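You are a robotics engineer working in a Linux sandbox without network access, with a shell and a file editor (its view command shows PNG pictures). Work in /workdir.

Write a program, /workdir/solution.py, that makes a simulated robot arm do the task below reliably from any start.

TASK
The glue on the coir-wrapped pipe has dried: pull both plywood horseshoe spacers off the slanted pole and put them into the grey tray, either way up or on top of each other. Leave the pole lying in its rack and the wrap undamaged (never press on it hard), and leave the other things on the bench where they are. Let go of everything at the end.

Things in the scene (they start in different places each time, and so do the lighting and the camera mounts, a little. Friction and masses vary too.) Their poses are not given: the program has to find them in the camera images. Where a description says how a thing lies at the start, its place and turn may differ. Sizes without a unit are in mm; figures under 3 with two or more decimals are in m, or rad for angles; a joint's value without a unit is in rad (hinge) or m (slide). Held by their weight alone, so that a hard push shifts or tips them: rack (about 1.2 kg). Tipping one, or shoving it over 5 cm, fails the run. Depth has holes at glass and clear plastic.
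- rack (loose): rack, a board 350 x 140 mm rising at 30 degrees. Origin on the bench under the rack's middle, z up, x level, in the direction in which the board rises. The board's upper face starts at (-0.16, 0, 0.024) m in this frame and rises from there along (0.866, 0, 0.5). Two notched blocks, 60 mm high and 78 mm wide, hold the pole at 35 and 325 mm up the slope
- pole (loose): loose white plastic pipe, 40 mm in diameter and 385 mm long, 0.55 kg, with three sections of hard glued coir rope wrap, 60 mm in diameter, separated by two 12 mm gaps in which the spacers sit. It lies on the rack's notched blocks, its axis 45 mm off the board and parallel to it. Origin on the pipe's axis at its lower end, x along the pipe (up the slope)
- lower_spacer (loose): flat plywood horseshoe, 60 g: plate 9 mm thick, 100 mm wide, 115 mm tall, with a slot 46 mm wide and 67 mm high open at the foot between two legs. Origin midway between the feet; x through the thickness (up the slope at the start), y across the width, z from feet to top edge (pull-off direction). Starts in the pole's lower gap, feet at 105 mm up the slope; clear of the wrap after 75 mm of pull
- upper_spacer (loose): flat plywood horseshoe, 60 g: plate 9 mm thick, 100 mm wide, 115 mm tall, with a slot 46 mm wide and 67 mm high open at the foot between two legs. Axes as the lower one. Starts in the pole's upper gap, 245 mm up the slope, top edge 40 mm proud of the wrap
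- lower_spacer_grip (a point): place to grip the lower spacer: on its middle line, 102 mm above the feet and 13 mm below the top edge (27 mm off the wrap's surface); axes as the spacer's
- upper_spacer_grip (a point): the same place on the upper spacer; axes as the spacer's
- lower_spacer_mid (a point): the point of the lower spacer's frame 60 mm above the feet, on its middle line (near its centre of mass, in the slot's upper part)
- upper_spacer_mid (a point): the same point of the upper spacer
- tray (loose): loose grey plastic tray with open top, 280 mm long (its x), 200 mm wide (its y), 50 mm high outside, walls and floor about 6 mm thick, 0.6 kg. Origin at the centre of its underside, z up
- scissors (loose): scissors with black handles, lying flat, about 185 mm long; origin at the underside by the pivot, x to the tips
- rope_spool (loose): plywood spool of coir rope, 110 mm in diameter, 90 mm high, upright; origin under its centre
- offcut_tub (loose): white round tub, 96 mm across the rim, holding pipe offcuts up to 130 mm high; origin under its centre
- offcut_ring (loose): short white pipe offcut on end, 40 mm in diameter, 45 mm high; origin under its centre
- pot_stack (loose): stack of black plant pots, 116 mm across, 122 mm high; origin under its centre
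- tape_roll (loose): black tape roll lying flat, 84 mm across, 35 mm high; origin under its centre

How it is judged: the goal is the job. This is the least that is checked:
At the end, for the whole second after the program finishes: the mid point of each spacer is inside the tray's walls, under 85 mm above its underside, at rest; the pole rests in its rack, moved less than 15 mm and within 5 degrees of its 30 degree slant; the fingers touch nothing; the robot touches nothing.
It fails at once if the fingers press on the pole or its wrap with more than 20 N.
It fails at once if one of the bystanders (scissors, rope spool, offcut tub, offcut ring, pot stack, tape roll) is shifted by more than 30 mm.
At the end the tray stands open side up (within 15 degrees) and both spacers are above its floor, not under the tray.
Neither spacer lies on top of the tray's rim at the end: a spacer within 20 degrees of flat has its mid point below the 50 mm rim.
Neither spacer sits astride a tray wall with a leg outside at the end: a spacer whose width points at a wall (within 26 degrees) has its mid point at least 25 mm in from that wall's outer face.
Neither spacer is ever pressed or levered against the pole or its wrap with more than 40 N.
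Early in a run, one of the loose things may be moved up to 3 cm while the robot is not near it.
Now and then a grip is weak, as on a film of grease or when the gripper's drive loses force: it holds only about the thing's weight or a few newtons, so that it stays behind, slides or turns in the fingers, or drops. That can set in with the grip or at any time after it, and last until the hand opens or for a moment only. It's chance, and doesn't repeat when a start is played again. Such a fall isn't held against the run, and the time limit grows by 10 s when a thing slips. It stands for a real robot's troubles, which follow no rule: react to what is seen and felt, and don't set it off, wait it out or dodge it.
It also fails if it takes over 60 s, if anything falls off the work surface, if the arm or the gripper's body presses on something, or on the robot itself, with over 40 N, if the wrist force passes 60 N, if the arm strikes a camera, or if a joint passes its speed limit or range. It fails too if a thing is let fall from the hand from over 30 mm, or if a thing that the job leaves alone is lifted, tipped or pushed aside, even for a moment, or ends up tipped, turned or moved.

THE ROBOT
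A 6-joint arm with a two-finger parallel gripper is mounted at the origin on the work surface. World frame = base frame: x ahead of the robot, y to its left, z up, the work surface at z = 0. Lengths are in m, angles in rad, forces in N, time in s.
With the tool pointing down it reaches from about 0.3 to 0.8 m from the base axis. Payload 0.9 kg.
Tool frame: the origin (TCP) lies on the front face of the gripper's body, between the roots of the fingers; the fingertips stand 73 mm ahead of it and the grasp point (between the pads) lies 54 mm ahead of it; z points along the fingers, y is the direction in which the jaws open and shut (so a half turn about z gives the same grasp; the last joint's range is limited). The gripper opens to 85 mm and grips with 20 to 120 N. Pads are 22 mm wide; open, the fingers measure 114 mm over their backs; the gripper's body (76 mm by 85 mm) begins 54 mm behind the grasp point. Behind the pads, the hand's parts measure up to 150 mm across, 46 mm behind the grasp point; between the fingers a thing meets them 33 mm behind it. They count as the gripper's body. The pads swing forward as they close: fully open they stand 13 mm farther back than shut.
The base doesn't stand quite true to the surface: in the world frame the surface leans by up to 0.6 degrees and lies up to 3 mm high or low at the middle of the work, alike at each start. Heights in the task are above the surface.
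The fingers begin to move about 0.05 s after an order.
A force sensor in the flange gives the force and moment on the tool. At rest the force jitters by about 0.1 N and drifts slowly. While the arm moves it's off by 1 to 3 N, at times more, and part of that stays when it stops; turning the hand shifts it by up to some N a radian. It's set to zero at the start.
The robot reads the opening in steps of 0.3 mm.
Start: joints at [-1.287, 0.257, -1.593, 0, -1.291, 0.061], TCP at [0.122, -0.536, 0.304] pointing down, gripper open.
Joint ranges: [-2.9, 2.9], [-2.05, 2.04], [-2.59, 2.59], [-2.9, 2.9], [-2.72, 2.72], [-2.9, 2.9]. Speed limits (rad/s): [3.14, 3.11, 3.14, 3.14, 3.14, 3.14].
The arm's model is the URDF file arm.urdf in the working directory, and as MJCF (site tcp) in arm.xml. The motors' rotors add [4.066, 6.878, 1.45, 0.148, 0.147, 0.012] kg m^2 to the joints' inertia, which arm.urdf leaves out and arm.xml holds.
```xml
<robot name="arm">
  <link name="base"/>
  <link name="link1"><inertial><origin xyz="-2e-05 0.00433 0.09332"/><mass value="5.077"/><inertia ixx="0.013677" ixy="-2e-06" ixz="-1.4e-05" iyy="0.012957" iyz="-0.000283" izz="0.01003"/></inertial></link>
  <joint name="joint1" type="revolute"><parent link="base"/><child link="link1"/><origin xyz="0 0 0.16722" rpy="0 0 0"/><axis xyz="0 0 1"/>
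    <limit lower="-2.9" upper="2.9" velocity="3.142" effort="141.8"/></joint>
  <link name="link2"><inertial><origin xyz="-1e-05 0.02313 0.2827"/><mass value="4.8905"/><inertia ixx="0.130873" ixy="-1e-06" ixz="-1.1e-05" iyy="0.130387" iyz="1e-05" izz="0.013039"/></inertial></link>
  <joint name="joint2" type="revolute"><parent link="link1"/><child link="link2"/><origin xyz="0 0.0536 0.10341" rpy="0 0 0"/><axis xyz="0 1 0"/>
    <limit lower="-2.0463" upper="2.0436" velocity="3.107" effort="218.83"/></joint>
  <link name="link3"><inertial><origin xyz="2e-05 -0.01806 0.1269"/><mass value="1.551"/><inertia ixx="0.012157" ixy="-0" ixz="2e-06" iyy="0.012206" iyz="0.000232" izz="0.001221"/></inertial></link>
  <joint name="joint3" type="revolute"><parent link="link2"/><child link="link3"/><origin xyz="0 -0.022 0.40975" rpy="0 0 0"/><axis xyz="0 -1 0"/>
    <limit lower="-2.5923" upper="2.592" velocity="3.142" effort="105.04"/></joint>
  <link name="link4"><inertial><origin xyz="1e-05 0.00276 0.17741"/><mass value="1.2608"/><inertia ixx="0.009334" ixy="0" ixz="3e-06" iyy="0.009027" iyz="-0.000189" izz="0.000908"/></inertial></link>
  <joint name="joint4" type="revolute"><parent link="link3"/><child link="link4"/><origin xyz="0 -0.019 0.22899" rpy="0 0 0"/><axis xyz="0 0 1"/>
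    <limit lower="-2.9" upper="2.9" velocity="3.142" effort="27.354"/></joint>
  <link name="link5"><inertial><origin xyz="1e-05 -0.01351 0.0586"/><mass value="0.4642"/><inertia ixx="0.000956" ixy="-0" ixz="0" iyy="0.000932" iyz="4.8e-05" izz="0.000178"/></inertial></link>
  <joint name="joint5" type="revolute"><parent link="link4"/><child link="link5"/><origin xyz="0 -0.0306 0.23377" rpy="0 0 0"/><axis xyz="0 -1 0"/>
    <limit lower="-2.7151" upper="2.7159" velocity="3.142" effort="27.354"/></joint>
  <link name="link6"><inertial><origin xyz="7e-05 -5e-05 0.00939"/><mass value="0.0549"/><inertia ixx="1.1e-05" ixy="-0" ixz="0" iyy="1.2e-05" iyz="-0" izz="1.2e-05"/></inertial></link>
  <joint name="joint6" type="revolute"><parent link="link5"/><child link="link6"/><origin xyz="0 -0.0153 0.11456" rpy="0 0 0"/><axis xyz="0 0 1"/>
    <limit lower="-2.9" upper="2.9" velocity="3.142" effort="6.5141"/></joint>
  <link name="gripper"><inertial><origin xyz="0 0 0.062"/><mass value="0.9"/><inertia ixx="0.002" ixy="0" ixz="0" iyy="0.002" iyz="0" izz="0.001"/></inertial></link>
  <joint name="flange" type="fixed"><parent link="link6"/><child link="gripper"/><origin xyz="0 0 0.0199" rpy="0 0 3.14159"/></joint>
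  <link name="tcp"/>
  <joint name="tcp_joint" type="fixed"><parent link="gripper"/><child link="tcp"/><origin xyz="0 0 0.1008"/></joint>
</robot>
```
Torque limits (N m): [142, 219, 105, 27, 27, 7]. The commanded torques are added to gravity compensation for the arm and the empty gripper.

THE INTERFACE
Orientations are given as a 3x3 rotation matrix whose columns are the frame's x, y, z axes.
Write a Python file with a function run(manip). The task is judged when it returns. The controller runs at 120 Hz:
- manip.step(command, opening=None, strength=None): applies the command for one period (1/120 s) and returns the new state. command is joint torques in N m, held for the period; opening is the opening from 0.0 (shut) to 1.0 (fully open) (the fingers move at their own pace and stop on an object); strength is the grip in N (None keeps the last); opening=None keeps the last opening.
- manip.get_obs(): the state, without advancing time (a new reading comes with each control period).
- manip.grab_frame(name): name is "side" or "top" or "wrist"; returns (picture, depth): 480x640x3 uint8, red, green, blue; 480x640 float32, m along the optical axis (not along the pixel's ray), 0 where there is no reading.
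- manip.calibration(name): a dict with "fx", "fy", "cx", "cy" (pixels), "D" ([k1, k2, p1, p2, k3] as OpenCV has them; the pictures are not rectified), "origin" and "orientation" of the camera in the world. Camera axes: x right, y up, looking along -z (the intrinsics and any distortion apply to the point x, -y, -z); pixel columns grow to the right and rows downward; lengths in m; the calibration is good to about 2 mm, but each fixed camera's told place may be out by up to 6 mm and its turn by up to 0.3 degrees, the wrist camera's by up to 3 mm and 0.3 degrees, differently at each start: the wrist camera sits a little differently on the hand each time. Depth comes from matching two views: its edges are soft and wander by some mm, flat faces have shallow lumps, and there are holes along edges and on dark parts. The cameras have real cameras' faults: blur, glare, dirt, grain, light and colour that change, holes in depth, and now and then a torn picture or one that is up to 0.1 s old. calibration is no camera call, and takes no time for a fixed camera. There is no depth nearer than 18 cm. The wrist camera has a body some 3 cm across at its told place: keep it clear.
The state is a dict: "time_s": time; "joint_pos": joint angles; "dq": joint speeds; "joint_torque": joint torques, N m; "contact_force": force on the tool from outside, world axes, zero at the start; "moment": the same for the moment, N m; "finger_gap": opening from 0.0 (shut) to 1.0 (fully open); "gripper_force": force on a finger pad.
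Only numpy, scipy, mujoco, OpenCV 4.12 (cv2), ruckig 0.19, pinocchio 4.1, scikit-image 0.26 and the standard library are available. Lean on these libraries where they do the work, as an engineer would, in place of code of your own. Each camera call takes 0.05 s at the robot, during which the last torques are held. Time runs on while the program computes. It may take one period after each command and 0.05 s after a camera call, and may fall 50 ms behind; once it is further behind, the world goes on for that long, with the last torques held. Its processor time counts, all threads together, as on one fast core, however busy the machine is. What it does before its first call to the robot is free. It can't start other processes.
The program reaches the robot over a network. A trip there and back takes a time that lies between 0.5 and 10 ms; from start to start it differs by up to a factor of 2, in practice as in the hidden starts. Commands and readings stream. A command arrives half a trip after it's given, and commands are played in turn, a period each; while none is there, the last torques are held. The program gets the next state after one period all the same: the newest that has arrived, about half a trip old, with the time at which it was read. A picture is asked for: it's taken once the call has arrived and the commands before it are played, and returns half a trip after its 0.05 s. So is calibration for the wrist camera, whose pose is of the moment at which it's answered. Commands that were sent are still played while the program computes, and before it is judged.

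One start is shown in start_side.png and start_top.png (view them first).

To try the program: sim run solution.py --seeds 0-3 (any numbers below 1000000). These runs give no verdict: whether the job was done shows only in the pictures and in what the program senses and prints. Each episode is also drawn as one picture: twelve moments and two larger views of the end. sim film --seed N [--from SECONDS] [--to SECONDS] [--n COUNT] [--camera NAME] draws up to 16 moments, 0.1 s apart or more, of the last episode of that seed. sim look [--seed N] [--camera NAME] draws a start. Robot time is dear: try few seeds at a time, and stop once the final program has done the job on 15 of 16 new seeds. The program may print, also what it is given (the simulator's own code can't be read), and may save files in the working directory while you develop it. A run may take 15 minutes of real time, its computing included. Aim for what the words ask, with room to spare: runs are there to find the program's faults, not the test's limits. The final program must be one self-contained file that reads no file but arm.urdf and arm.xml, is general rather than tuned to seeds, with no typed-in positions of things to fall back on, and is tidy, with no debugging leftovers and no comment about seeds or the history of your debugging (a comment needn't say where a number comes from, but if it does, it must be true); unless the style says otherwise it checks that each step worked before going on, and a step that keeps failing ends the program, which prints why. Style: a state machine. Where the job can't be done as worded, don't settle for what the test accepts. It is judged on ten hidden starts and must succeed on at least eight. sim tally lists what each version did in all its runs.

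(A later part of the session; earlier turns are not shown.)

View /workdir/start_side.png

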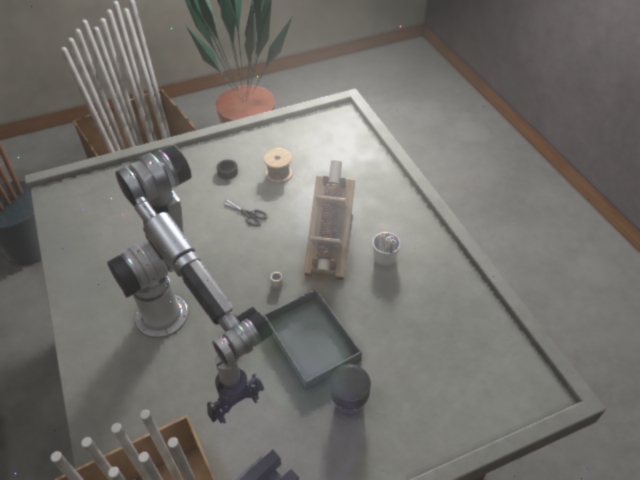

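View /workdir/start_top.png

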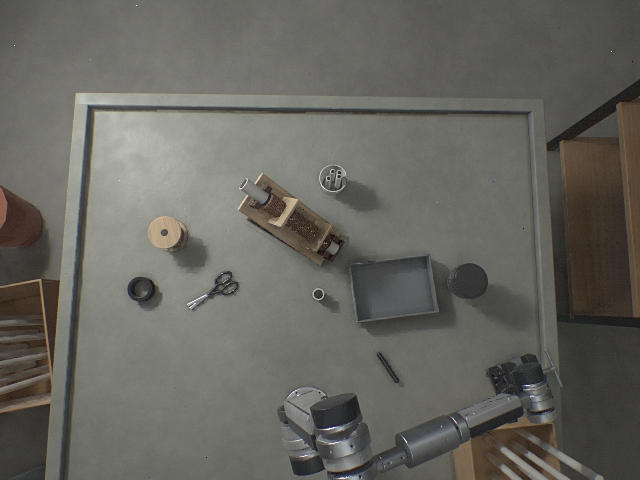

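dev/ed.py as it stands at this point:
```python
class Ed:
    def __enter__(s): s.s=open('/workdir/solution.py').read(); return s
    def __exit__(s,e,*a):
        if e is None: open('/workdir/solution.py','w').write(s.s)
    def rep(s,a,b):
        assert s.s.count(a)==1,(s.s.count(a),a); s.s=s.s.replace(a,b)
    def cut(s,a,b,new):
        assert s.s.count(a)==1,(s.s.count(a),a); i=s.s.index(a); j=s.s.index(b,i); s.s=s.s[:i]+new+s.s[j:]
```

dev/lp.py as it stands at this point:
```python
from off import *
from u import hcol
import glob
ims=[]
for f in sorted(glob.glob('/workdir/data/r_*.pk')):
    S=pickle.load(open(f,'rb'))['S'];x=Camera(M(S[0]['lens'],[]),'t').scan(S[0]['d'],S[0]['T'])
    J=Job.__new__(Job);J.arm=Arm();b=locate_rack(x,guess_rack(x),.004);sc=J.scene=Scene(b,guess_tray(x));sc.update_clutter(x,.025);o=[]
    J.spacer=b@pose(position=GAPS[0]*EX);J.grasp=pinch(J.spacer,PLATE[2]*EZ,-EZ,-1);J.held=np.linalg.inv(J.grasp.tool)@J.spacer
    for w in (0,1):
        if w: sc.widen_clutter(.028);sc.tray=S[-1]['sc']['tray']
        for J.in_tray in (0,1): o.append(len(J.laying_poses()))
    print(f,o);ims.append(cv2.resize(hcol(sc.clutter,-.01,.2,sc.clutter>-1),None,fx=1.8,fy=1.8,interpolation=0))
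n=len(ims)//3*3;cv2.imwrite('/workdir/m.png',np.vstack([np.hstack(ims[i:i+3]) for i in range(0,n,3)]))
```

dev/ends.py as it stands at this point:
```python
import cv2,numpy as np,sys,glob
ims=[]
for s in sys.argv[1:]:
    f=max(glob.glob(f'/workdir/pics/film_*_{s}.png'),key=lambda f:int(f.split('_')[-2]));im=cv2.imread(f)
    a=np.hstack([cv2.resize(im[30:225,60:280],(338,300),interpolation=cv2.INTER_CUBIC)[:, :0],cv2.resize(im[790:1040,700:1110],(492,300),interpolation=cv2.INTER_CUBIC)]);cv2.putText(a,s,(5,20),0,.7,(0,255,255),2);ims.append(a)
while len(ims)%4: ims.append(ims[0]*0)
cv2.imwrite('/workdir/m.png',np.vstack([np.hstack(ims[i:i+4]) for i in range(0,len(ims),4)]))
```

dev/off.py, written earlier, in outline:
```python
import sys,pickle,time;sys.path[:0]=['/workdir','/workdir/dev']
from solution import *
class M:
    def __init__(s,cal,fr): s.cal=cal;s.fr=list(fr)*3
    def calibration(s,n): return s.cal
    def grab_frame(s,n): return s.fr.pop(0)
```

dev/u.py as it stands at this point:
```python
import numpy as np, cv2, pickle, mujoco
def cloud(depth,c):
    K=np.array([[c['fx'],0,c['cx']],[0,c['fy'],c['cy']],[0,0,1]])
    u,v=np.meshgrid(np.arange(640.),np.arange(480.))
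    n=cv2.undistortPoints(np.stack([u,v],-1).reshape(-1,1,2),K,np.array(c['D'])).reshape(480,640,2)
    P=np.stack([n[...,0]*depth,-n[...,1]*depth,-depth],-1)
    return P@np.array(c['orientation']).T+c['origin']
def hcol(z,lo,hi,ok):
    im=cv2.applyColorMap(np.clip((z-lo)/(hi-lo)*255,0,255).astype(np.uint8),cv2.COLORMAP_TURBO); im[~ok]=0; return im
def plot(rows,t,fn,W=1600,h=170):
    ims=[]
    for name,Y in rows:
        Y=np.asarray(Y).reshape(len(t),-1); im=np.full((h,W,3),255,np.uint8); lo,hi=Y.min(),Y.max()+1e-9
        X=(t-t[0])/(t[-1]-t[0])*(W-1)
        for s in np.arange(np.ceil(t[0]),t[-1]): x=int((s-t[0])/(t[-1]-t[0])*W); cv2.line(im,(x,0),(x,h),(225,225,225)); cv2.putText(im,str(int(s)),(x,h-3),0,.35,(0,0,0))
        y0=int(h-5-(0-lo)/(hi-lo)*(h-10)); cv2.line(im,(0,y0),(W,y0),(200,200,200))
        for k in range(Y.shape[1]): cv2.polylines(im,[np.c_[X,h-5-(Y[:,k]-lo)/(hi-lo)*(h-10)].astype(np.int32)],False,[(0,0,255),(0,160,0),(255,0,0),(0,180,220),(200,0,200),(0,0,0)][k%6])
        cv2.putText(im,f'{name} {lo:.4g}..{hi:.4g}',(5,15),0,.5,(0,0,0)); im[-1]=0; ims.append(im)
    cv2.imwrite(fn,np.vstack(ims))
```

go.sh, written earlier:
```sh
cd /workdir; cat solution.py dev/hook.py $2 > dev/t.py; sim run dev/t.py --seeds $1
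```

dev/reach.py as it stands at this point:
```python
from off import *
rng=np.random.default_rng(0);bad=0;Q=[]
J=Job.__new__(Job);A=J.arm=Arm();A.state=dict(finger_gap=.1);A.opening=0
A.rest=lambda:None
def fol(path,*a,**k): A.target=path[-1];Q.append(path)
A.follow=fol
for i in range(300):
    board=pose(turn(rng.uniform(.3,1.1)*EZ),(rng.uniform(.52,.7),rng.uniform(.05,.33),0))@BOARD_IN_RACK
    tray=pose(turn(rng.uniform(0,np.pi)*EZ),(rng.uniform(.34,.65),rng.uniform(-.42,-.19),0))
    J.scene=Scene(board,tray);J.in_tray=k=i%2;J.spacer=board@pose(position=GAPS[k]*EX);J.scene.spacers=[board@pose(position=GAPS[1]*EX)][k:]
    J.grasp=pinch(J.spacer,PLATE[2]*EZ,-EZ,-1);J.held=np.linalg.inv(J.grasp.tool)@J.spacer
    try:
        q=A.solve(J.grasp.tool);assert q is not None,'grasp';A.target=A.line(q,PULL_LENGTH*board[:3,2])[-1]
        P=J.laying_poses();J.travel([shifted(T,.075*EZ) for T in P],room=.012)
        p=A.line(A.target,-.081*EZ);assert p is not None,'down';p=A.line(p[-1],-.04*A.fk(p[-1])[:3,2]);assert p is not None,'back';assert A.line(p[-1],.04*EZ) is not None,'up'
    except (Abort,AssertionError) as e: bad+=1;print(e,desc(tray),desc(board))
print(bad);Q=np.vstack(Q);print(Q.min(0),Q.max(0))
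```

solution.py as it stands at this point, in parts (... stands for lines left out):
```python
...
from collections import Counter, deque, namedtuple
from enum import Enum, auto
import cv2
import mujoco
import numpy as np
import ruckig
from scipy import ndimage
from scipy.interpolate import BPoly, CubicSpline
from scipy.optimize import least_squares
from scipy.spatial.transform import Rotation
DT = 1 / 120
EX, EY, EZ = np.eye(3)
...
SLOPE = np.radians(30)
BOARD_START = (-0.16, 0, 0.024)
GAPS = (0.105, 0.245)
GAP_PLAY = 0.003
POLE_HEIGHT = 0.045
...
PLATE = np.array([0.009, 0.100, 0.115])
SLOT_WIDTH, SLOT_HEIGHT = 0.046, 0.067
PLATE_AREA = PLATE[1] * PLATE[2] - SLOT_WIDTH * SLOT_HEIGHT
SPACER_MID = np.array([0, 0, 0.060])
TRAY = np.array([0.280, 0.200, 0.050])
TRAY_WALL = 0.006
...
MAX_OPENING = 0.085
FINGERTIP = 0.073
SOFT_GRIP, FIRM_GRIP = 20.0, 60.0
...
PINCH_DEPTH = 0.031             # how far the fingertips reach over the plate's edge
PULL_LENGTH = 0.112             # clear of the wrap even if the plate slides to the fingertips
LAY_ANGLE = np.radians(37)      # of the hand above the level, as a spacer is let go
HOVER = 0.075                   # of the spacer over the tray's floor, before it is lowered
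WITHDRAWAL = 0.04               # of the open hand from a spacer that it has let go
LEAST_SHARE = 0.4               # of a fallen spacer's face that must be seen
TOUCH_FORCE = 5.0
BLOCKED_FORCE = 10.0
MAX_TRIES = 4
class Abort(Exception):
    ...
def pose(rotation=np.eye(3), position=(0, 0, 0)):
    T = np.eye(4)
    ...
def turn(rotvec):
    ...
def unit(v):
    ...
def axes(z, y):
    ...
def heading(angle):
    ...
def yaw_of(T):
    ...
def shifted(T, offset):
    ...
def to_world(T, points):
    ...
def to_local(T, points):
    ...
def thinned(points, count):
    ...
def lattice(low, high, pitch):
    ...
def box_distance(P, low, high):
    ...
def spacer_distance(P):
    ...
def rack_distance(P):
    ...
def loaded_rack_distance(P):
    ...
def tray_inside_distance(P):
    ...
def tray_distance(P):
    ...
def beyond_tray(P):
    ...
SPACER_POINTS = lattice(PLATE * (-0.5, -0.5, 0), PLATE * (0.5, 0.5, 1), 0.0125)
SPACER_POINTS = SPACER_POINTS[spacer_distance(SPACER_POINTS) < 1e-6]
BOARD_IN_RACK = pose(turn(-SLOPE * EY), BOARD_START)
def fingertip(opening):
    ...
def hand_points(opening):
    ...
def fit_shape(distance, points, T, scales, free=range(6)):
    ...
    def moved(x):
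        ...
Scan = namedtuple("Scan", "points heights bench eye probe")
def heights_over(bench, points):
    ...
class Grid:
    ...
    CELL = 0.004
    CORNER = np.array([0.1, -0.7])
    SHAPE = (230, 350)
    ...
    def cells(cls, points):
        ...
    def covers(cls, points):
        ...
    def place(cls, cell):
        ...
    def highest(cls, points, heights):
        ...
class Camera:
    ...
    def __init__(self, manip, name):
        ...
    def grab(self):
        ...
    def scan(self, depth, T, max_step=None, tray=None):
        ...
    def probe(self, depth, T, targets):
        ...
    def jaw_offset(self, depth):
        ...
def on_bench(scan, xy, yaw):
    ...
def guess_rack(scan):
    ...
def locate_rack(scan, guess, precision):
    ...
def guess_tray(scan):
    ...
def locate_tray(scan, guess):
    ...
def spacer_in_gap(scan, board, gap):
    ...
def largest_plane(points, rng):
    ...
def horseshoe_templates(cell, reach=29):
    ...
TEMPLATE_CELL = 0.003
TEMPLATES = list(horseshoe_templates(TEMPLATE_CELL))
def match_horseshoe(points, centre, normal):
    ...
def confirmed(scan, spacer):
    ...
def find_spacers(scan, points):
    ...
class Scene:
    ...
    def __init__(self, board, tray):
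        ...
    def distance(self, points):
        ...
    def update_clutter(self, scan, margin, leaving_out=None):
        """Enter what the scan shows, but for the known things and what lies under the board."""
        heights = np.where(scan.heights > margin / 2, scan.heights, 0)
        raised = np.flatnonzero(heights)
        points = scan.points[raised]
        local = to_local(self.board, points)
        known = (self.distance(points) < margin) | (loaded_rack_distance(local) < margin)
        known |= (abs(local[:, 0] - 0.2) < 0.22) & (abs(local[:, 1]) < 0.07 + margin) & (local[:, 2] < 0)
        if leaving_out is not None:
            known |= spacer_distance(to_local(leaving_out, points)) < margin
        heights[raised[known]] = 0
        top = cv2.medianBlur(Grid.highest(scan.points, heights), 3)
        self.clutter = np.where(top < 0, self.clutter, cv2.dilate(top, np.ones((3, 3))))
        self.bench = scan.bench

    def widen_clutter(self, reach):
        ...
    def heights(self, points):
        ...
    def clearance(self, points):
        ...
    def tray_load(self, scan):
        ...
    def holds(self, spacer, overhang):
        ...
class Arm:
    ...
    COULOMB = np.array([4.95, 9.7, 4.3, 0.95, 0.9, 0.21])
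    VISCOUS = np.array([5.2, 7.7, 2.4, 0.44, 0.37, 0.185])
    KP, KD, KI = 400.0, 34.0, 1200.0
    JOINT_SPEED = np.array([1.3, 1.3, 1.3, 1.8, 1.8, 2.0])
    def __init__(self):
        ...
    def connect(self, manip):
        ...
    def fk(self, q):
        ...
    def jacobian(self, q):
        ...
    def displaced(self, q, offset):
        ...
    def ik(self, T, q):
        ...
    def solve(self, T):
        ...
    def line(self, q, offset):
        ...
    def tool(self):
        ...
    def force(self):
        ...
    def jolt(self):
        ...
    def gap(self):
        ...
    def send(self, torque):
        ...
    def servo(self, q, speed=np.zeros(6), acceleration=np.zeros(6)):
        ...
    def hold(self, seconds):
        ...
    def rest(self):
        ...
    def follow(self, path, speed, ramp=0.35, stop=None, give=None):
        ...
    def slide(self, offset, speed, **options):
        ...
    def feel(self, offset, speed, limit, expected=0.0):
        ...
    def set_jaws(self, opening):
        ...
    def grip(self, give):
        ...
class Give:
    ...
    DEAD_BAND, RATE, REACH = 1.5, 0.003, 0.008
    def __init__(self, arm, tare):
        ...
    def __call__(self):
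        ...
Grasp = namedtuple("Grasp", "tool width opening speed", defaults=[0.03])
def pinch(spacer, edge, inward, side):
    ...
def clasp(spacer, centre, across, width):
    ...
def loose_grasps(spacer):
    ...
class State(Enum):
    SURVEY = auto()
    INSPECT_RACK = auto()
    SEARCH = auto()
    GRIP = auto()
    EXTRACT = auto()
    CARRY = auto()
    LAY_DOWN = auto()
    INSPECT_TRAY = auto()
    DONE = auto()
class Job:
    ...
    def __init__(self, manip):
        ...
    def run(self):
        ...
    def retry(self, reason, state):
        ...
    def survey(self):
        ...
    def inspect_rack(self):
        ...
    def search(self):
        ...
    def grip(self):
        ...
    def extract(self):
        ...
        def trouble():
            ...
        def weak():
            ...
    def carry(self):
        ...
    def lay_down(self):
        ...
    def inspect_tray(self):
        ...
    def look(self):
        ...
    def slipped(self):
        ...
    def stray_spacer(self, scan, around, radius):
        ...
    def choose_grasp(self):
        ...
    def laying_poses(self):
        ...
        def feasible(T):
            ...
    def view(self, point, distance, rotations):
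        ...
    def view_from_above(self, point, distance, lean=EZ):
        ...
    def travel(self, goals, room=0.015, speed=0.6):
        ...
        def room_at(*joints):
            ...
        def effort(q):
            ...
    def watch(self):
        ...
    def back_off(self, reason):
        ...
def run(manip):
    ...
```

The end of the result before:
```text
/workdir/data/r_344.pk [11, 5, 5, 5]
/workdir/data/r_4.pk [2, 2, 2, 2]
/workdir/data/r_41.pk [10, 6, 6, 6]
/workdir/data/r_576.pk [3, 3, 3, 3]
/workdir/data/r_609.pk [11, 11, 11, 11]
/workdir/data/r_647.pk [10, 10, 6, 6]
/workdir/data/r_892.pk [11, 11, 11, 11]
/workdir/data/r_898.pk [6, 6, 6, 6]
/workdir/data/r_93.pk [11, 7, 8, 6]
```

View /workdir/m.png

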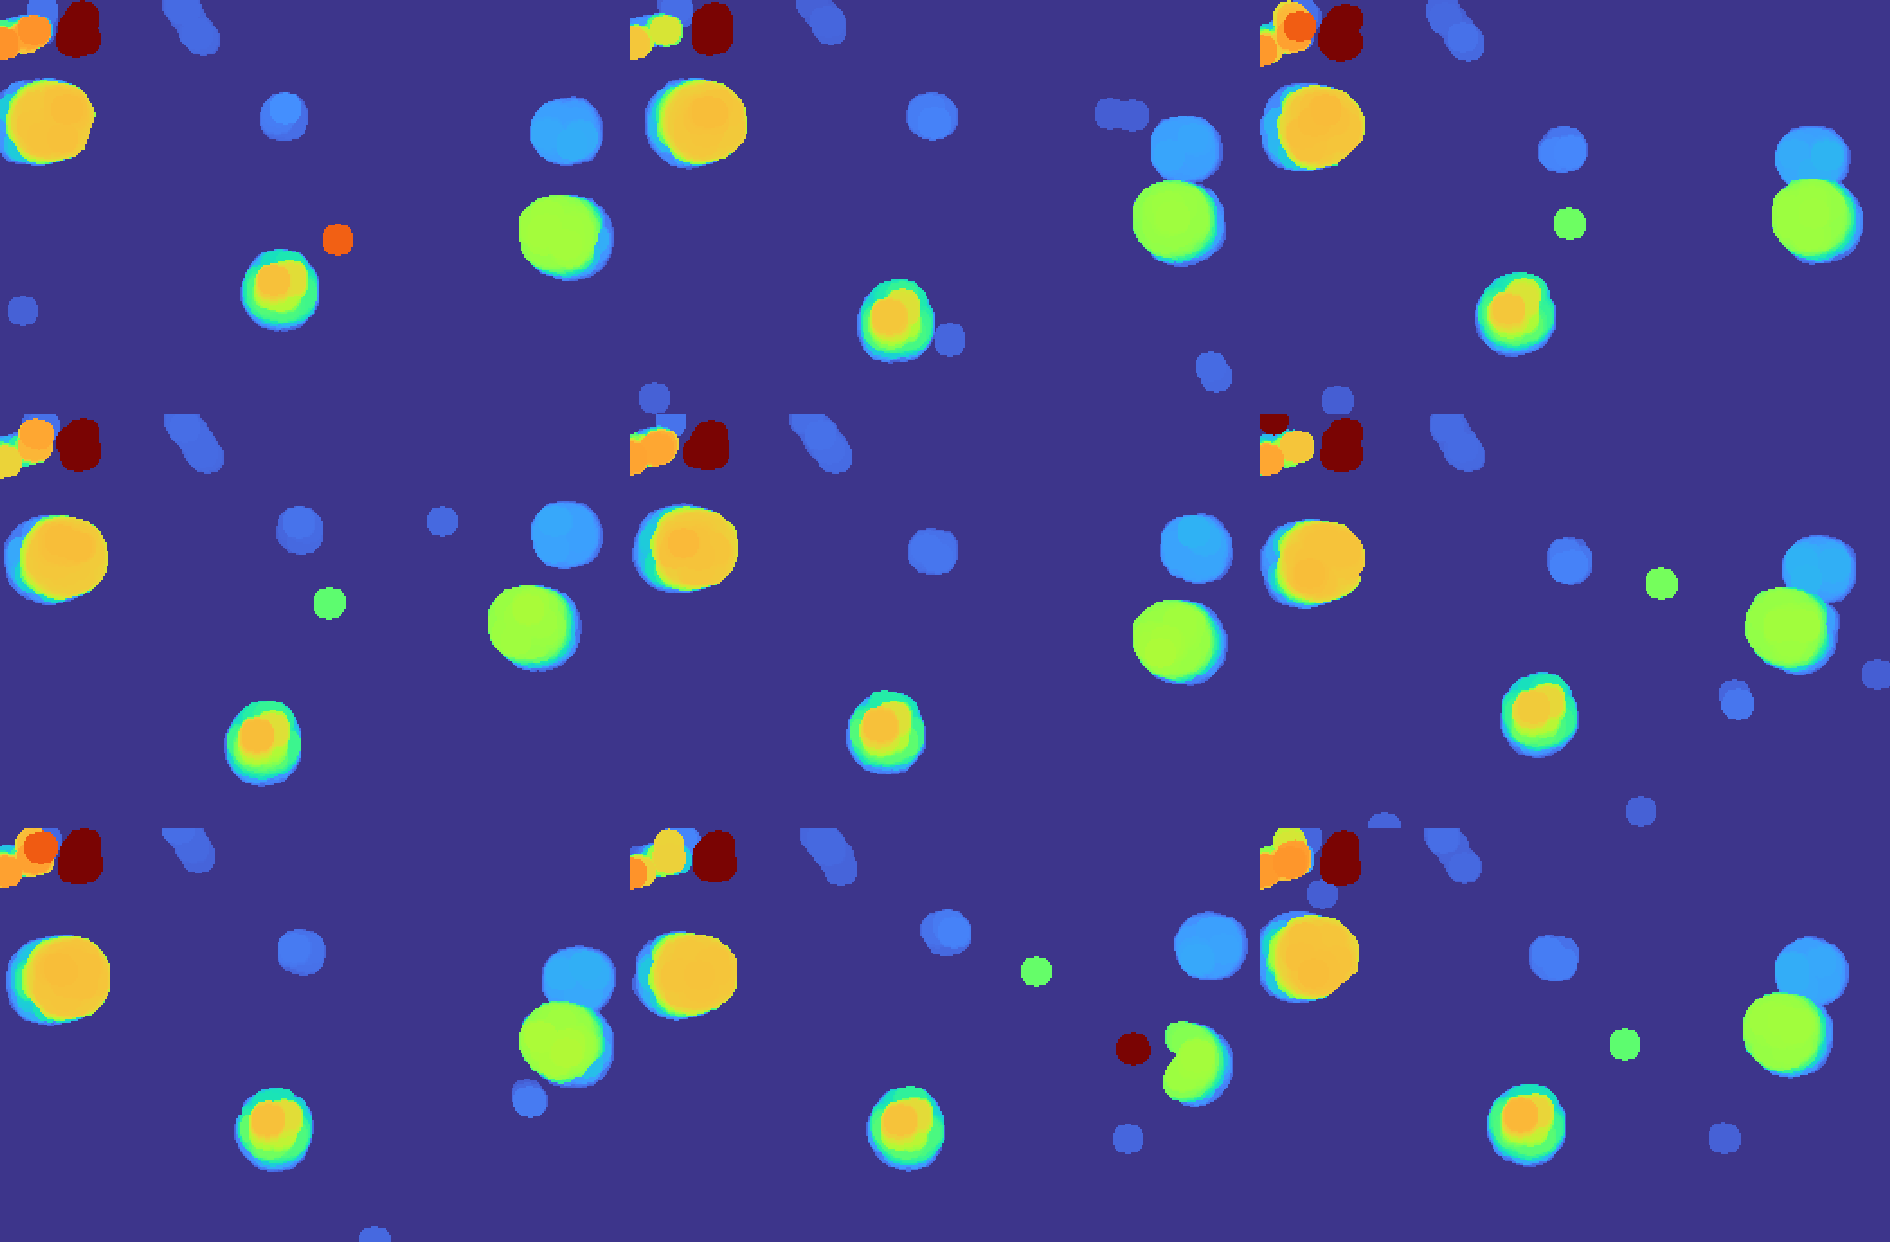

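```bash
cd /workdir; python - <<'E'
import sys;sys.path.insert(0,'dev')
from ed import Ed
with Ed() as e:
    e.rep('''        self.clutter = np.where(top < 0''','''        blobs, _ = ndimage.label(top > 0)
        top[(blobs > 0) & (np.bincount(blobs.ravel())[blobs] < 20)] = 0      # specks of blurred depth
        self.clutter = np.where(top < 0''')
s=open('dev/reach.py').read()
s=s.replace("    J.scene=Scene(board,tray);","""    obs=[(rng.uniform(.72,.84),rng.uniform(-.14,0),.05,.13),(rng.uniform(.34,.48),rng.uniform(-.64,-.52),.06,.125),(rng.uniform(.34,.44),rng.uniform(-.08,.03),.02,.045)]
    if min(beyond_tray(to_local(tray,np.array([x,y,0])))-r for x,y,r,h in obs)<.01 or beyond_tray(to_local(tray,to_world(board,lattice((0,-.07,0),(.35,.07,0),.03)))).min()<.03: continue
    N+=1;J.scene=Scene(board,tray);G=Grid.place(np.moveaxis(np.indices(Grid.SHAPE),0,-1))
    for x,y,r,h in obs: J.scene.clutter[np.linalg.norm(G-(x,y),axis=-1)<r+.008]=h
    J.scene.widen_clutter(.028)
    """).replace("bad=0;","bad=0;N=0;").replace("print(bad)","print(bad,N)").replace("range(300)","range(700)")
open('dev/reach.py','w').write(s)
E
python dev/reach.py; python dev/lp.py
```

```text
there is no room to lay the spacer in the tray [ 613.5 -415.4    0.     0.     0.    14.1] [511.8 123.7  24.    5.  -29.7  18.6]
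1 559
[-1.1505 -0.5942 -2.4252 -2.2353 -2.127  -1.2131] [ 0.7806  1.1338 -0.7658  1.945  -0.2456  2.1721]
/workdir/data/r_344.pk [11, 5, 5, 5]
/workdir/data/r_4.pk [2, 2, 2, 2]
/workdir/data/r_41.pk [10, 6, 6, 6]
/workdir/data/r_576.pk [3, 3, 3, 3]
/workdir/data/r_609.pk [11, 11, 11, 11]
/workdir/data/r_647.pk [10, 10, 6, 6]
/workdir/data/r_892.pk [11, 11, 11, 11]
/workdir/data/r_898.pk [6, 6, 6, 6]
/workdir/data/r_93.pk [11, 7, 8, 6]
```

```bash
cd /workdir; echo "_PLAN={None:[(0,1.1)],576:(1,1.1),609:(0,1.25),892:(1,1.65),93:(0,4.6),41:(0,1.62)}" > dev/plan.py; bash dev/go.sh 2,5,6,7,8 "dev/drop.py dev/plan.py" | grep -v "tray \[";python dev/ends.py 2 5 6 7 8
```

View /workdir/m.png

```text
seed 2: ran (34.25 s, 0.88 s of it while the program computed)
  peaks (forces smoothed over 0.04 s; joint_speed as a share of its limit): {'wrist_N': 5.82, 'joint_speed': 0.57}
  printed:
      0.0 s  SURVEY
      0.5 s  INSPECT_RACK
      2.6 s  GRIP
      5.3 s  EXTRACT
             STAGED DROP at 7.0
             the grip is weak
      6.5 s  INSPECT_RACK
      7.5 s  GRIP
     10.2 s  EXTRACT
     11.9 s  CARRY
     14.1 s  LAY_DOWN
             touch, left 4.6
     17.8 s  INSPECT_TRAY
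             found [0.489, -0.36, 0.01] 1.0
             load 1.16
     19.1 s  INSPECT_RACK
     20.5 s  GRIP
     23.3 s  EXTRACT
     24.9 s  CARRY
     26.8 s  LAY_DOWN
             touch, left 14.7
     30.3 s  INSPECT_TRAY
             found [0.495, -0.35, 0.019] 1.0
             load 2.53
     31.6 s  INSPECT_RACK
    Done: both spacers are in the tray and the pole is in its rack.
    id 41 t 33.0 jaw [8.6 7.7 7.5 7.5 7.5 7.5 7.5]
seed 5: ran (51.49 s, 3.57 s of it while the program computed)
  peaks (forces smoothed over 0.04 s; joint_speed as a share of its limit): {'wrist_N': 6.21, 'joint_speed': 0.58}
  printed:
      0.0 s  SURVEY
      0.5 s  INSPECT_RACK
      2.9 s  GRIP
      5.7 s  EXTRACT
      7.3 s  CARRY
     10.0 s  LAY_DOWN
             touch, left 4.4
     13.8 s  INSPECT_TRAY
             found [0.583, -0.287, 0.01] 1.0
             load 1.12
     15.2 s  INSPECT_RACK
     16.8 s  GRIP
     19.6 s  EXTRACT
             STAGED DROP at 21.2
     21.2 s  CARRY
             the spacer slipped on the way
     23.1 s  INSPECT_TRAY
             found [0.583, -0.287, 0.009] 1.0
             load 1.14
             the spacer isn't in the tray
     24.6 s  INSPECT_RACK
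     26.2 s  SEARCH
             found [0.58, -0.288, 0.01] 1.0
             the fallen spacer isn't to be seen
     31.3 s  INSPECT_TRAY
             found [0.581, -0.288, 0.01] 1.0
             load 1.11
             the spacer isn't in the tray
     32.3 s  INSPECT_RACK
     33.9 s  SEARCH
             found [0.549, 0.236, 0.164] 0.73
             found [0.549, 0.236, 0.164] 0.73
             grasp None
             there is no room to grip the fallen spacer
     36.2 s  SEARCH
             found [0.583, -0.287, 0.01] 1.0
             the fallen spacer isn't to be seen
     41.4 s  INSPECT_TRAY
             found [0.583, -0.287, 0.01] 1.0
             load 1.14
             the spacer isn't in the tray
     42.6 s  INSPECT_RACK
     44.2 s  SEARCH
             found [0.58, -0.288, 0.01] 1.0
             the fallen spacer isn't to be seen
     49.2 s  INSPECT_TRAY
             found [0.58, -0.288, 0.009] 1.0
             load 1.11
    Stopped: the spacer isn't in the tray (4 times).
    id 892 t 50.2 jaw [8.6 7.1 7.4 7.4 7.3 7.2 7.3 7.4 7.5 7.5 7.4 7.5 7.4 7.3 7.4 7.3 7.3 7.3
     7.4 7.2 7.4 7.4 7.5 7.4 7.2]
seed 6: ran (39.01 s, 1.22 s of it while the program computed)
  peaks (forces smoothed over 0.04 s; joint_speed as a share of its limit): {'wrist_N': 14.4, 'joint_speed': 0.61}
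  printed:
      0.0 s  SURVEY
      0.5 s  INSPECT_RACK
      2.8 s  GRIP
      5.5 s  EXTRACT
             STAGED DROP at 6.7
             the spacer slipped as it was drawn out
      7.5 s  INSPECT_RACK
      8.4 s  SEARCH
             found [0.415, 0.063, 0.004] 1.0
             found [0.415, 0.063, 0.004] 1.0
             grasp (0.027, array([-0., -0., -1.]))
     10.6 s  GRIP
     14.9 s  EXTRACT
     16.1 s  CARRY
     18.5 s  LAY_DOWN
             touch, left 6.3
     21.7 s  INSPECT_TRAY
             found [0.522, -0.292, 0.012] 1.0
             load 1.16
     23.0 s  INSPECT_RACK
     24.8 s  GRIP
     27.5 s  EXTRACT
     29.2 s  CARRY
     31.2 s  LAY_DOWN
             touch, left 5.4
     34.9 s  INSPECT_TRAY
             found [0.524, -0.309, 0.021] 1.0
             load 2.77
     36.3 s  INSPECT_RACK
    Done: both spacers are in the tray and the pole is in its rack.
    id 609 t 37.7 jaw [8.6 7.  7.  7.1 6.9 7.1 7.  6.9 6.9]
seed 7: ran (50.37 s, 3.97 s of it while the program computed)
  peaks (forces smoothed over 0.04 s; joint_speed as a share of its limit): {'wrist_N': 11.84, 'joint_speed': 0.62}
  printed:
      0.0 s  SURVEY
      0.6 s  INSPECT_RACK
      2.6 s  GRIP
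      5.4 s  EXTRACT
      7.0 s  CARRY
      9.4 s  LAY_DOWN
             touch, left 4.7
     13.2 s  INSPECT_TRAY
             found [0.64, -0.301, 0.01] 1.0
             load 1.14
     14.8 s  INSPECT_RACK
     16.5 s  GRIP
     19.3 s  EXTRACT
             STAGED DROP at 20.4
             the grip is weak
     21.1 s  INSPECT_RACK
     22.0 s  SEARCH
             found [0.641, -0.301, 0.01] 1.0
             found [0.64, -0.301, 0.011] 1.0
             the fallen spacer isn't to be seen
     27.0 s  INSPECT_TRAY
             found [0.64, -0.301, 0.01] 1.0
             load 1.14
             the spacer isn't in the tray
     27.9 s  INSPECT_RACK
     29.4 s  SEARCH
             found [0.64, -0.301, 0.01] 1.0
             found [0.64, -0.301, 0.011] 1.0
             the fallen spacer isn't to be seen
     34.3 s  INSPECT_TRAY
             found [0.641, -0.301, 0.01] 1.0
             load 1.14
             the spacer isn't in the tray
     35.3 s  INSPECT_RACK
     36.7 s  SEARCH
             found [0.64, -0.301, 0.01] 1.0
             found [0.64, -0.301, 0.011] 1.0
             the fallen spacer isn't to be seen
     41.6 s  INSPECT_TRAY
             found [0.641, -0.301, 0.01] 1.0
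             load 1.14
             the spacer isn't in the tray
     42.6 s  INSPECT_RACK
     44.1 s  SEARCH
             found [0.641, -0.301, 0.01] 1.0
             found [0.64, -0.301, 0.011] 1.0
    Stopped: the fallen spacer isn't to be seen (4 times).
    id 576 t 49.1 jaw [8.6 8.8 8.9 8.8 8.8 9.  8.8 9.  8.9 8.9 8.8 8.9 8.9 9.  8.9 8.9 8.8 8.8
     8.9 8.9 8.9 8.9 8.9 8.9 8.8 8.9 8.9]
seed 8: ran (31.22 s, 1.07 s of it while the program computed)
  peaks (forces smoothed over 0.04 s; joint_speed as a share of its limit): {'wrist_N': 4.95, 'joint_speed': 0.57}
  printed:
      0.0 s  SURVEY
      0.5 s  INSPECT_RACK
      2.8 s  GRIP
      5.5 s  EXTRACT
             STAGED DROP at 10.1
      7.1 s  CARRY
      9.8 s  LAY_DOWN
             touch, left 14.5
     13.9 s  INSPECT_TRAY
             found [0.511, -0.406, 0.011] 1.0
             load 1.17
     15.2 s  INSPECT_RACK
     16.8 s  GRIP
     19.6 s  EXTRACT
     21.2 s  CARRY
     23.4 s  LAY_DOWN
             touch, left 14.6
     26.9 s  INSPECT_TRAY
             found [0.526, -0.384, 0.02] 1.0
             load 2.74
     28.3 s  INSPECT_RACK
    Done: both spacers are in the tray and the pole is in its rack.
    id 93 t 29.9 jaw [8.6 9.  9.1 9.  9.2 9. ]
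seed 2 drawn, picture: /workdir/pics/film_30_2.png
seed 5 drawn, picture: /workdir/pics/film_30_5.png
seed 6 drawn, picture: /workdir/pics/film_30_6.png
seed 7 drawn, picture: /workdir/pics/film_30_7.png
seed 8 drawn, picture: /workdir/pics/film_30_8.png
5 run
```

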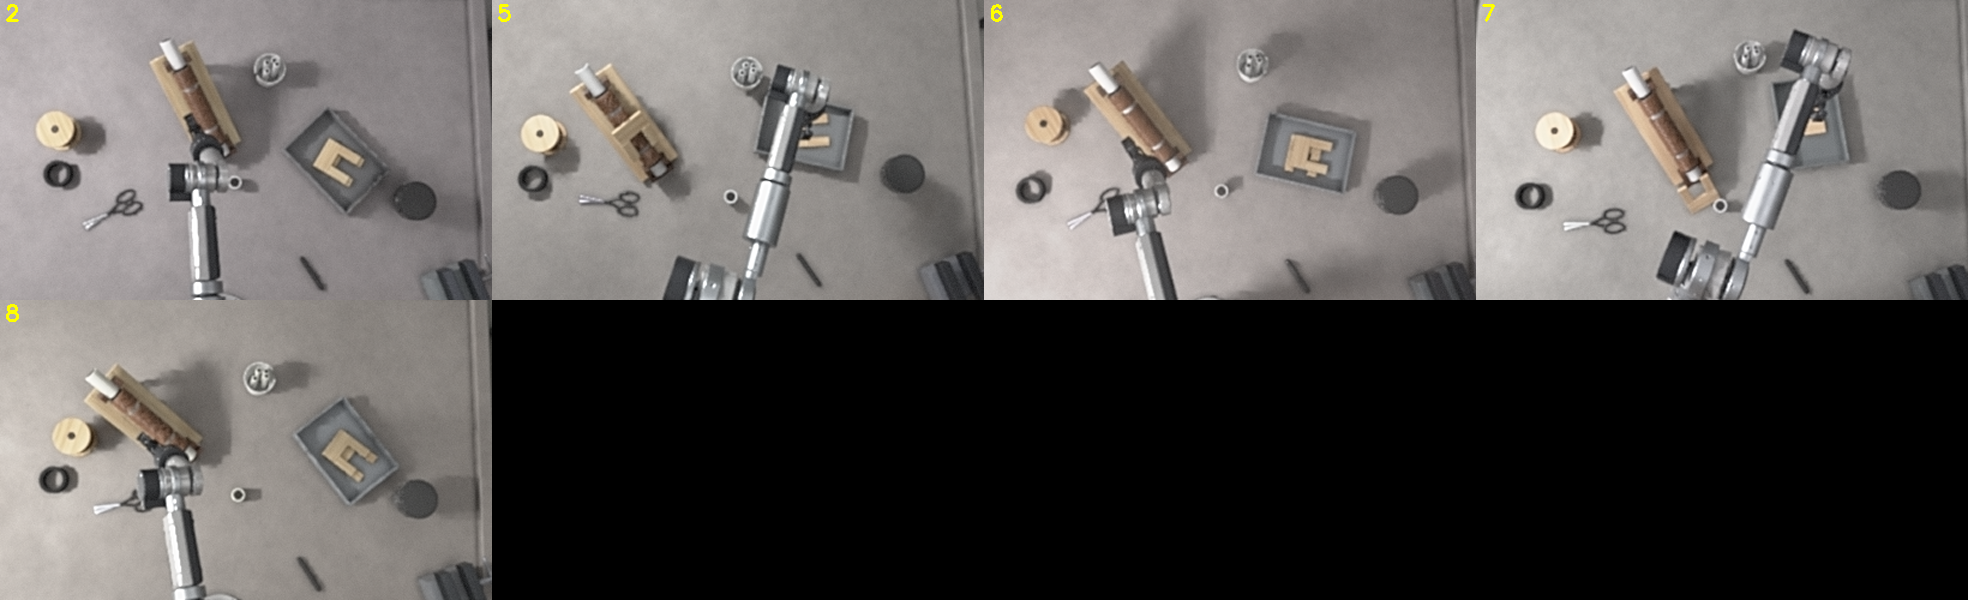

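```bash
cd /workdir; cp data/r_892.pk data/k_892.pk; cp data/r_576.pk data/k_576.pk; cp data/r_41.pk data/k_41.pk; cat > dev/ds.py <<'E'
from off import *
from u import hcol
import solution
def conf(scan,spacer):
    side = np.sign(to_local(spacer, scan.eye)[0]);plane = lattice((0, -0.066, -0.016), (0, 0.066, 0.131), 0.004);outside = spacer_distance(plane)
    seen = scan.probe(to_world(spacer, plane + side * PLATE[0] / 2 * EX));proud = side * to_local(spacer, seen)[:, 0] - PLATE[0] / 2
    face, around = proud[outside < -0.004], proud[(outside > 0.005) & (outside < 0.015)]
    slot = proud[(outside > 0.005) & (abs(plane[:, 1]) < SLOT_WIDTH / 2) & (abs(plane[:, 2] - 0.04) < 0.025)]
    r=c0(scan,spacer);print('      conf',to_world(spacer,SPACER_MID).round(3),spacer[2,0].round(2),np.array([np.mean(abs(face) < 0.002),np.mean(face < -0.004),np.mean(abs(around) < 0.002),np.mean(abs(slot) > 0.004)]).round(2),r);return r
c0=solution.confirmed;solution.confirmed=conf
ims=[]
for k,t0,t1 in [(892,25,36.5),(576,21,27)]:
  for i,s in enumerate(pickle.load(open(f'/workdir/data/k_{k}.pk','rb'))['S']):
    if not t0<s['t']<t1: continue
    J=Job.__new__(Job);J.overhang=.005;sc=J.scene=Scene(None,None);sc.__dict__.update(s['sc']);sc.spacers=[]
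    x=Camera(M(s['lens'],[]),'w').scan(s['d'],s['T'],.02,sc.tray);print(k,i,round(s['t'],1));m=to_world(sc.board,.1*EX);J.stray_spacer(x,m,.25)
    if len(ims)<4 or k==576 and len(ims)<8: ims.append(cv2.resize(hcol(s['d'],.2,.55,s['d']>0),(480,360)))
cv2.imwrite('/workdir/m.png',np.vstack([np.hstack(ims[:4]),np.hstack(ims[4:8])]))
E
python dev/ds.py
```

View /workdir/m.png

```text
892 7 26.0
      conf [0.548 0.236 0.164] 0.73 [1.   0.   0.05 0.51] True
892 8 27.2
      conf [0.549 0.236 0.164] 0.73 [1.   0.   0.05 0.47] False
892 9 28.3
      conf [0.548 0.236 0.164] 0.73 [1.   0.   0.07 0.43] False
892 10 29.5
      conf [0.549 0.236 0.164] 0.73 [1.   0.   0.06 0.46] False
892 11 31.0
892 12 32.0
892 13 33.6
      conf [0.548 0.236 0.164] 0.73 [1.   0.   0.05 0.51] True
892 14 34.9
      conf [0.549 0.236 0.164] 0.73 [1.   0.   0.06 0.52] True
892 15 36.0
      conf [0.549 0.236 0.164] 0.73 [1.   0.   0.03 0.54] True
576 6 21.8
      conf [0.438 0.05  0.096] 0.84 [0.93 0.   0.02 0.71] True
576 7 23.0
      conf [0.387 0.031 0.043] 0.66 [0.99 0.   0.22 0.8 ] False
576 8 23.9
      conf [0.388 0.031 0.042] 0.66 [1.   0.   0.21 0.78] False
576 9 25.2
      conf [0.387 0.03  0.043] 0.67 [0.78 0.   0.22 0.75] False
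576 10 26.6
```

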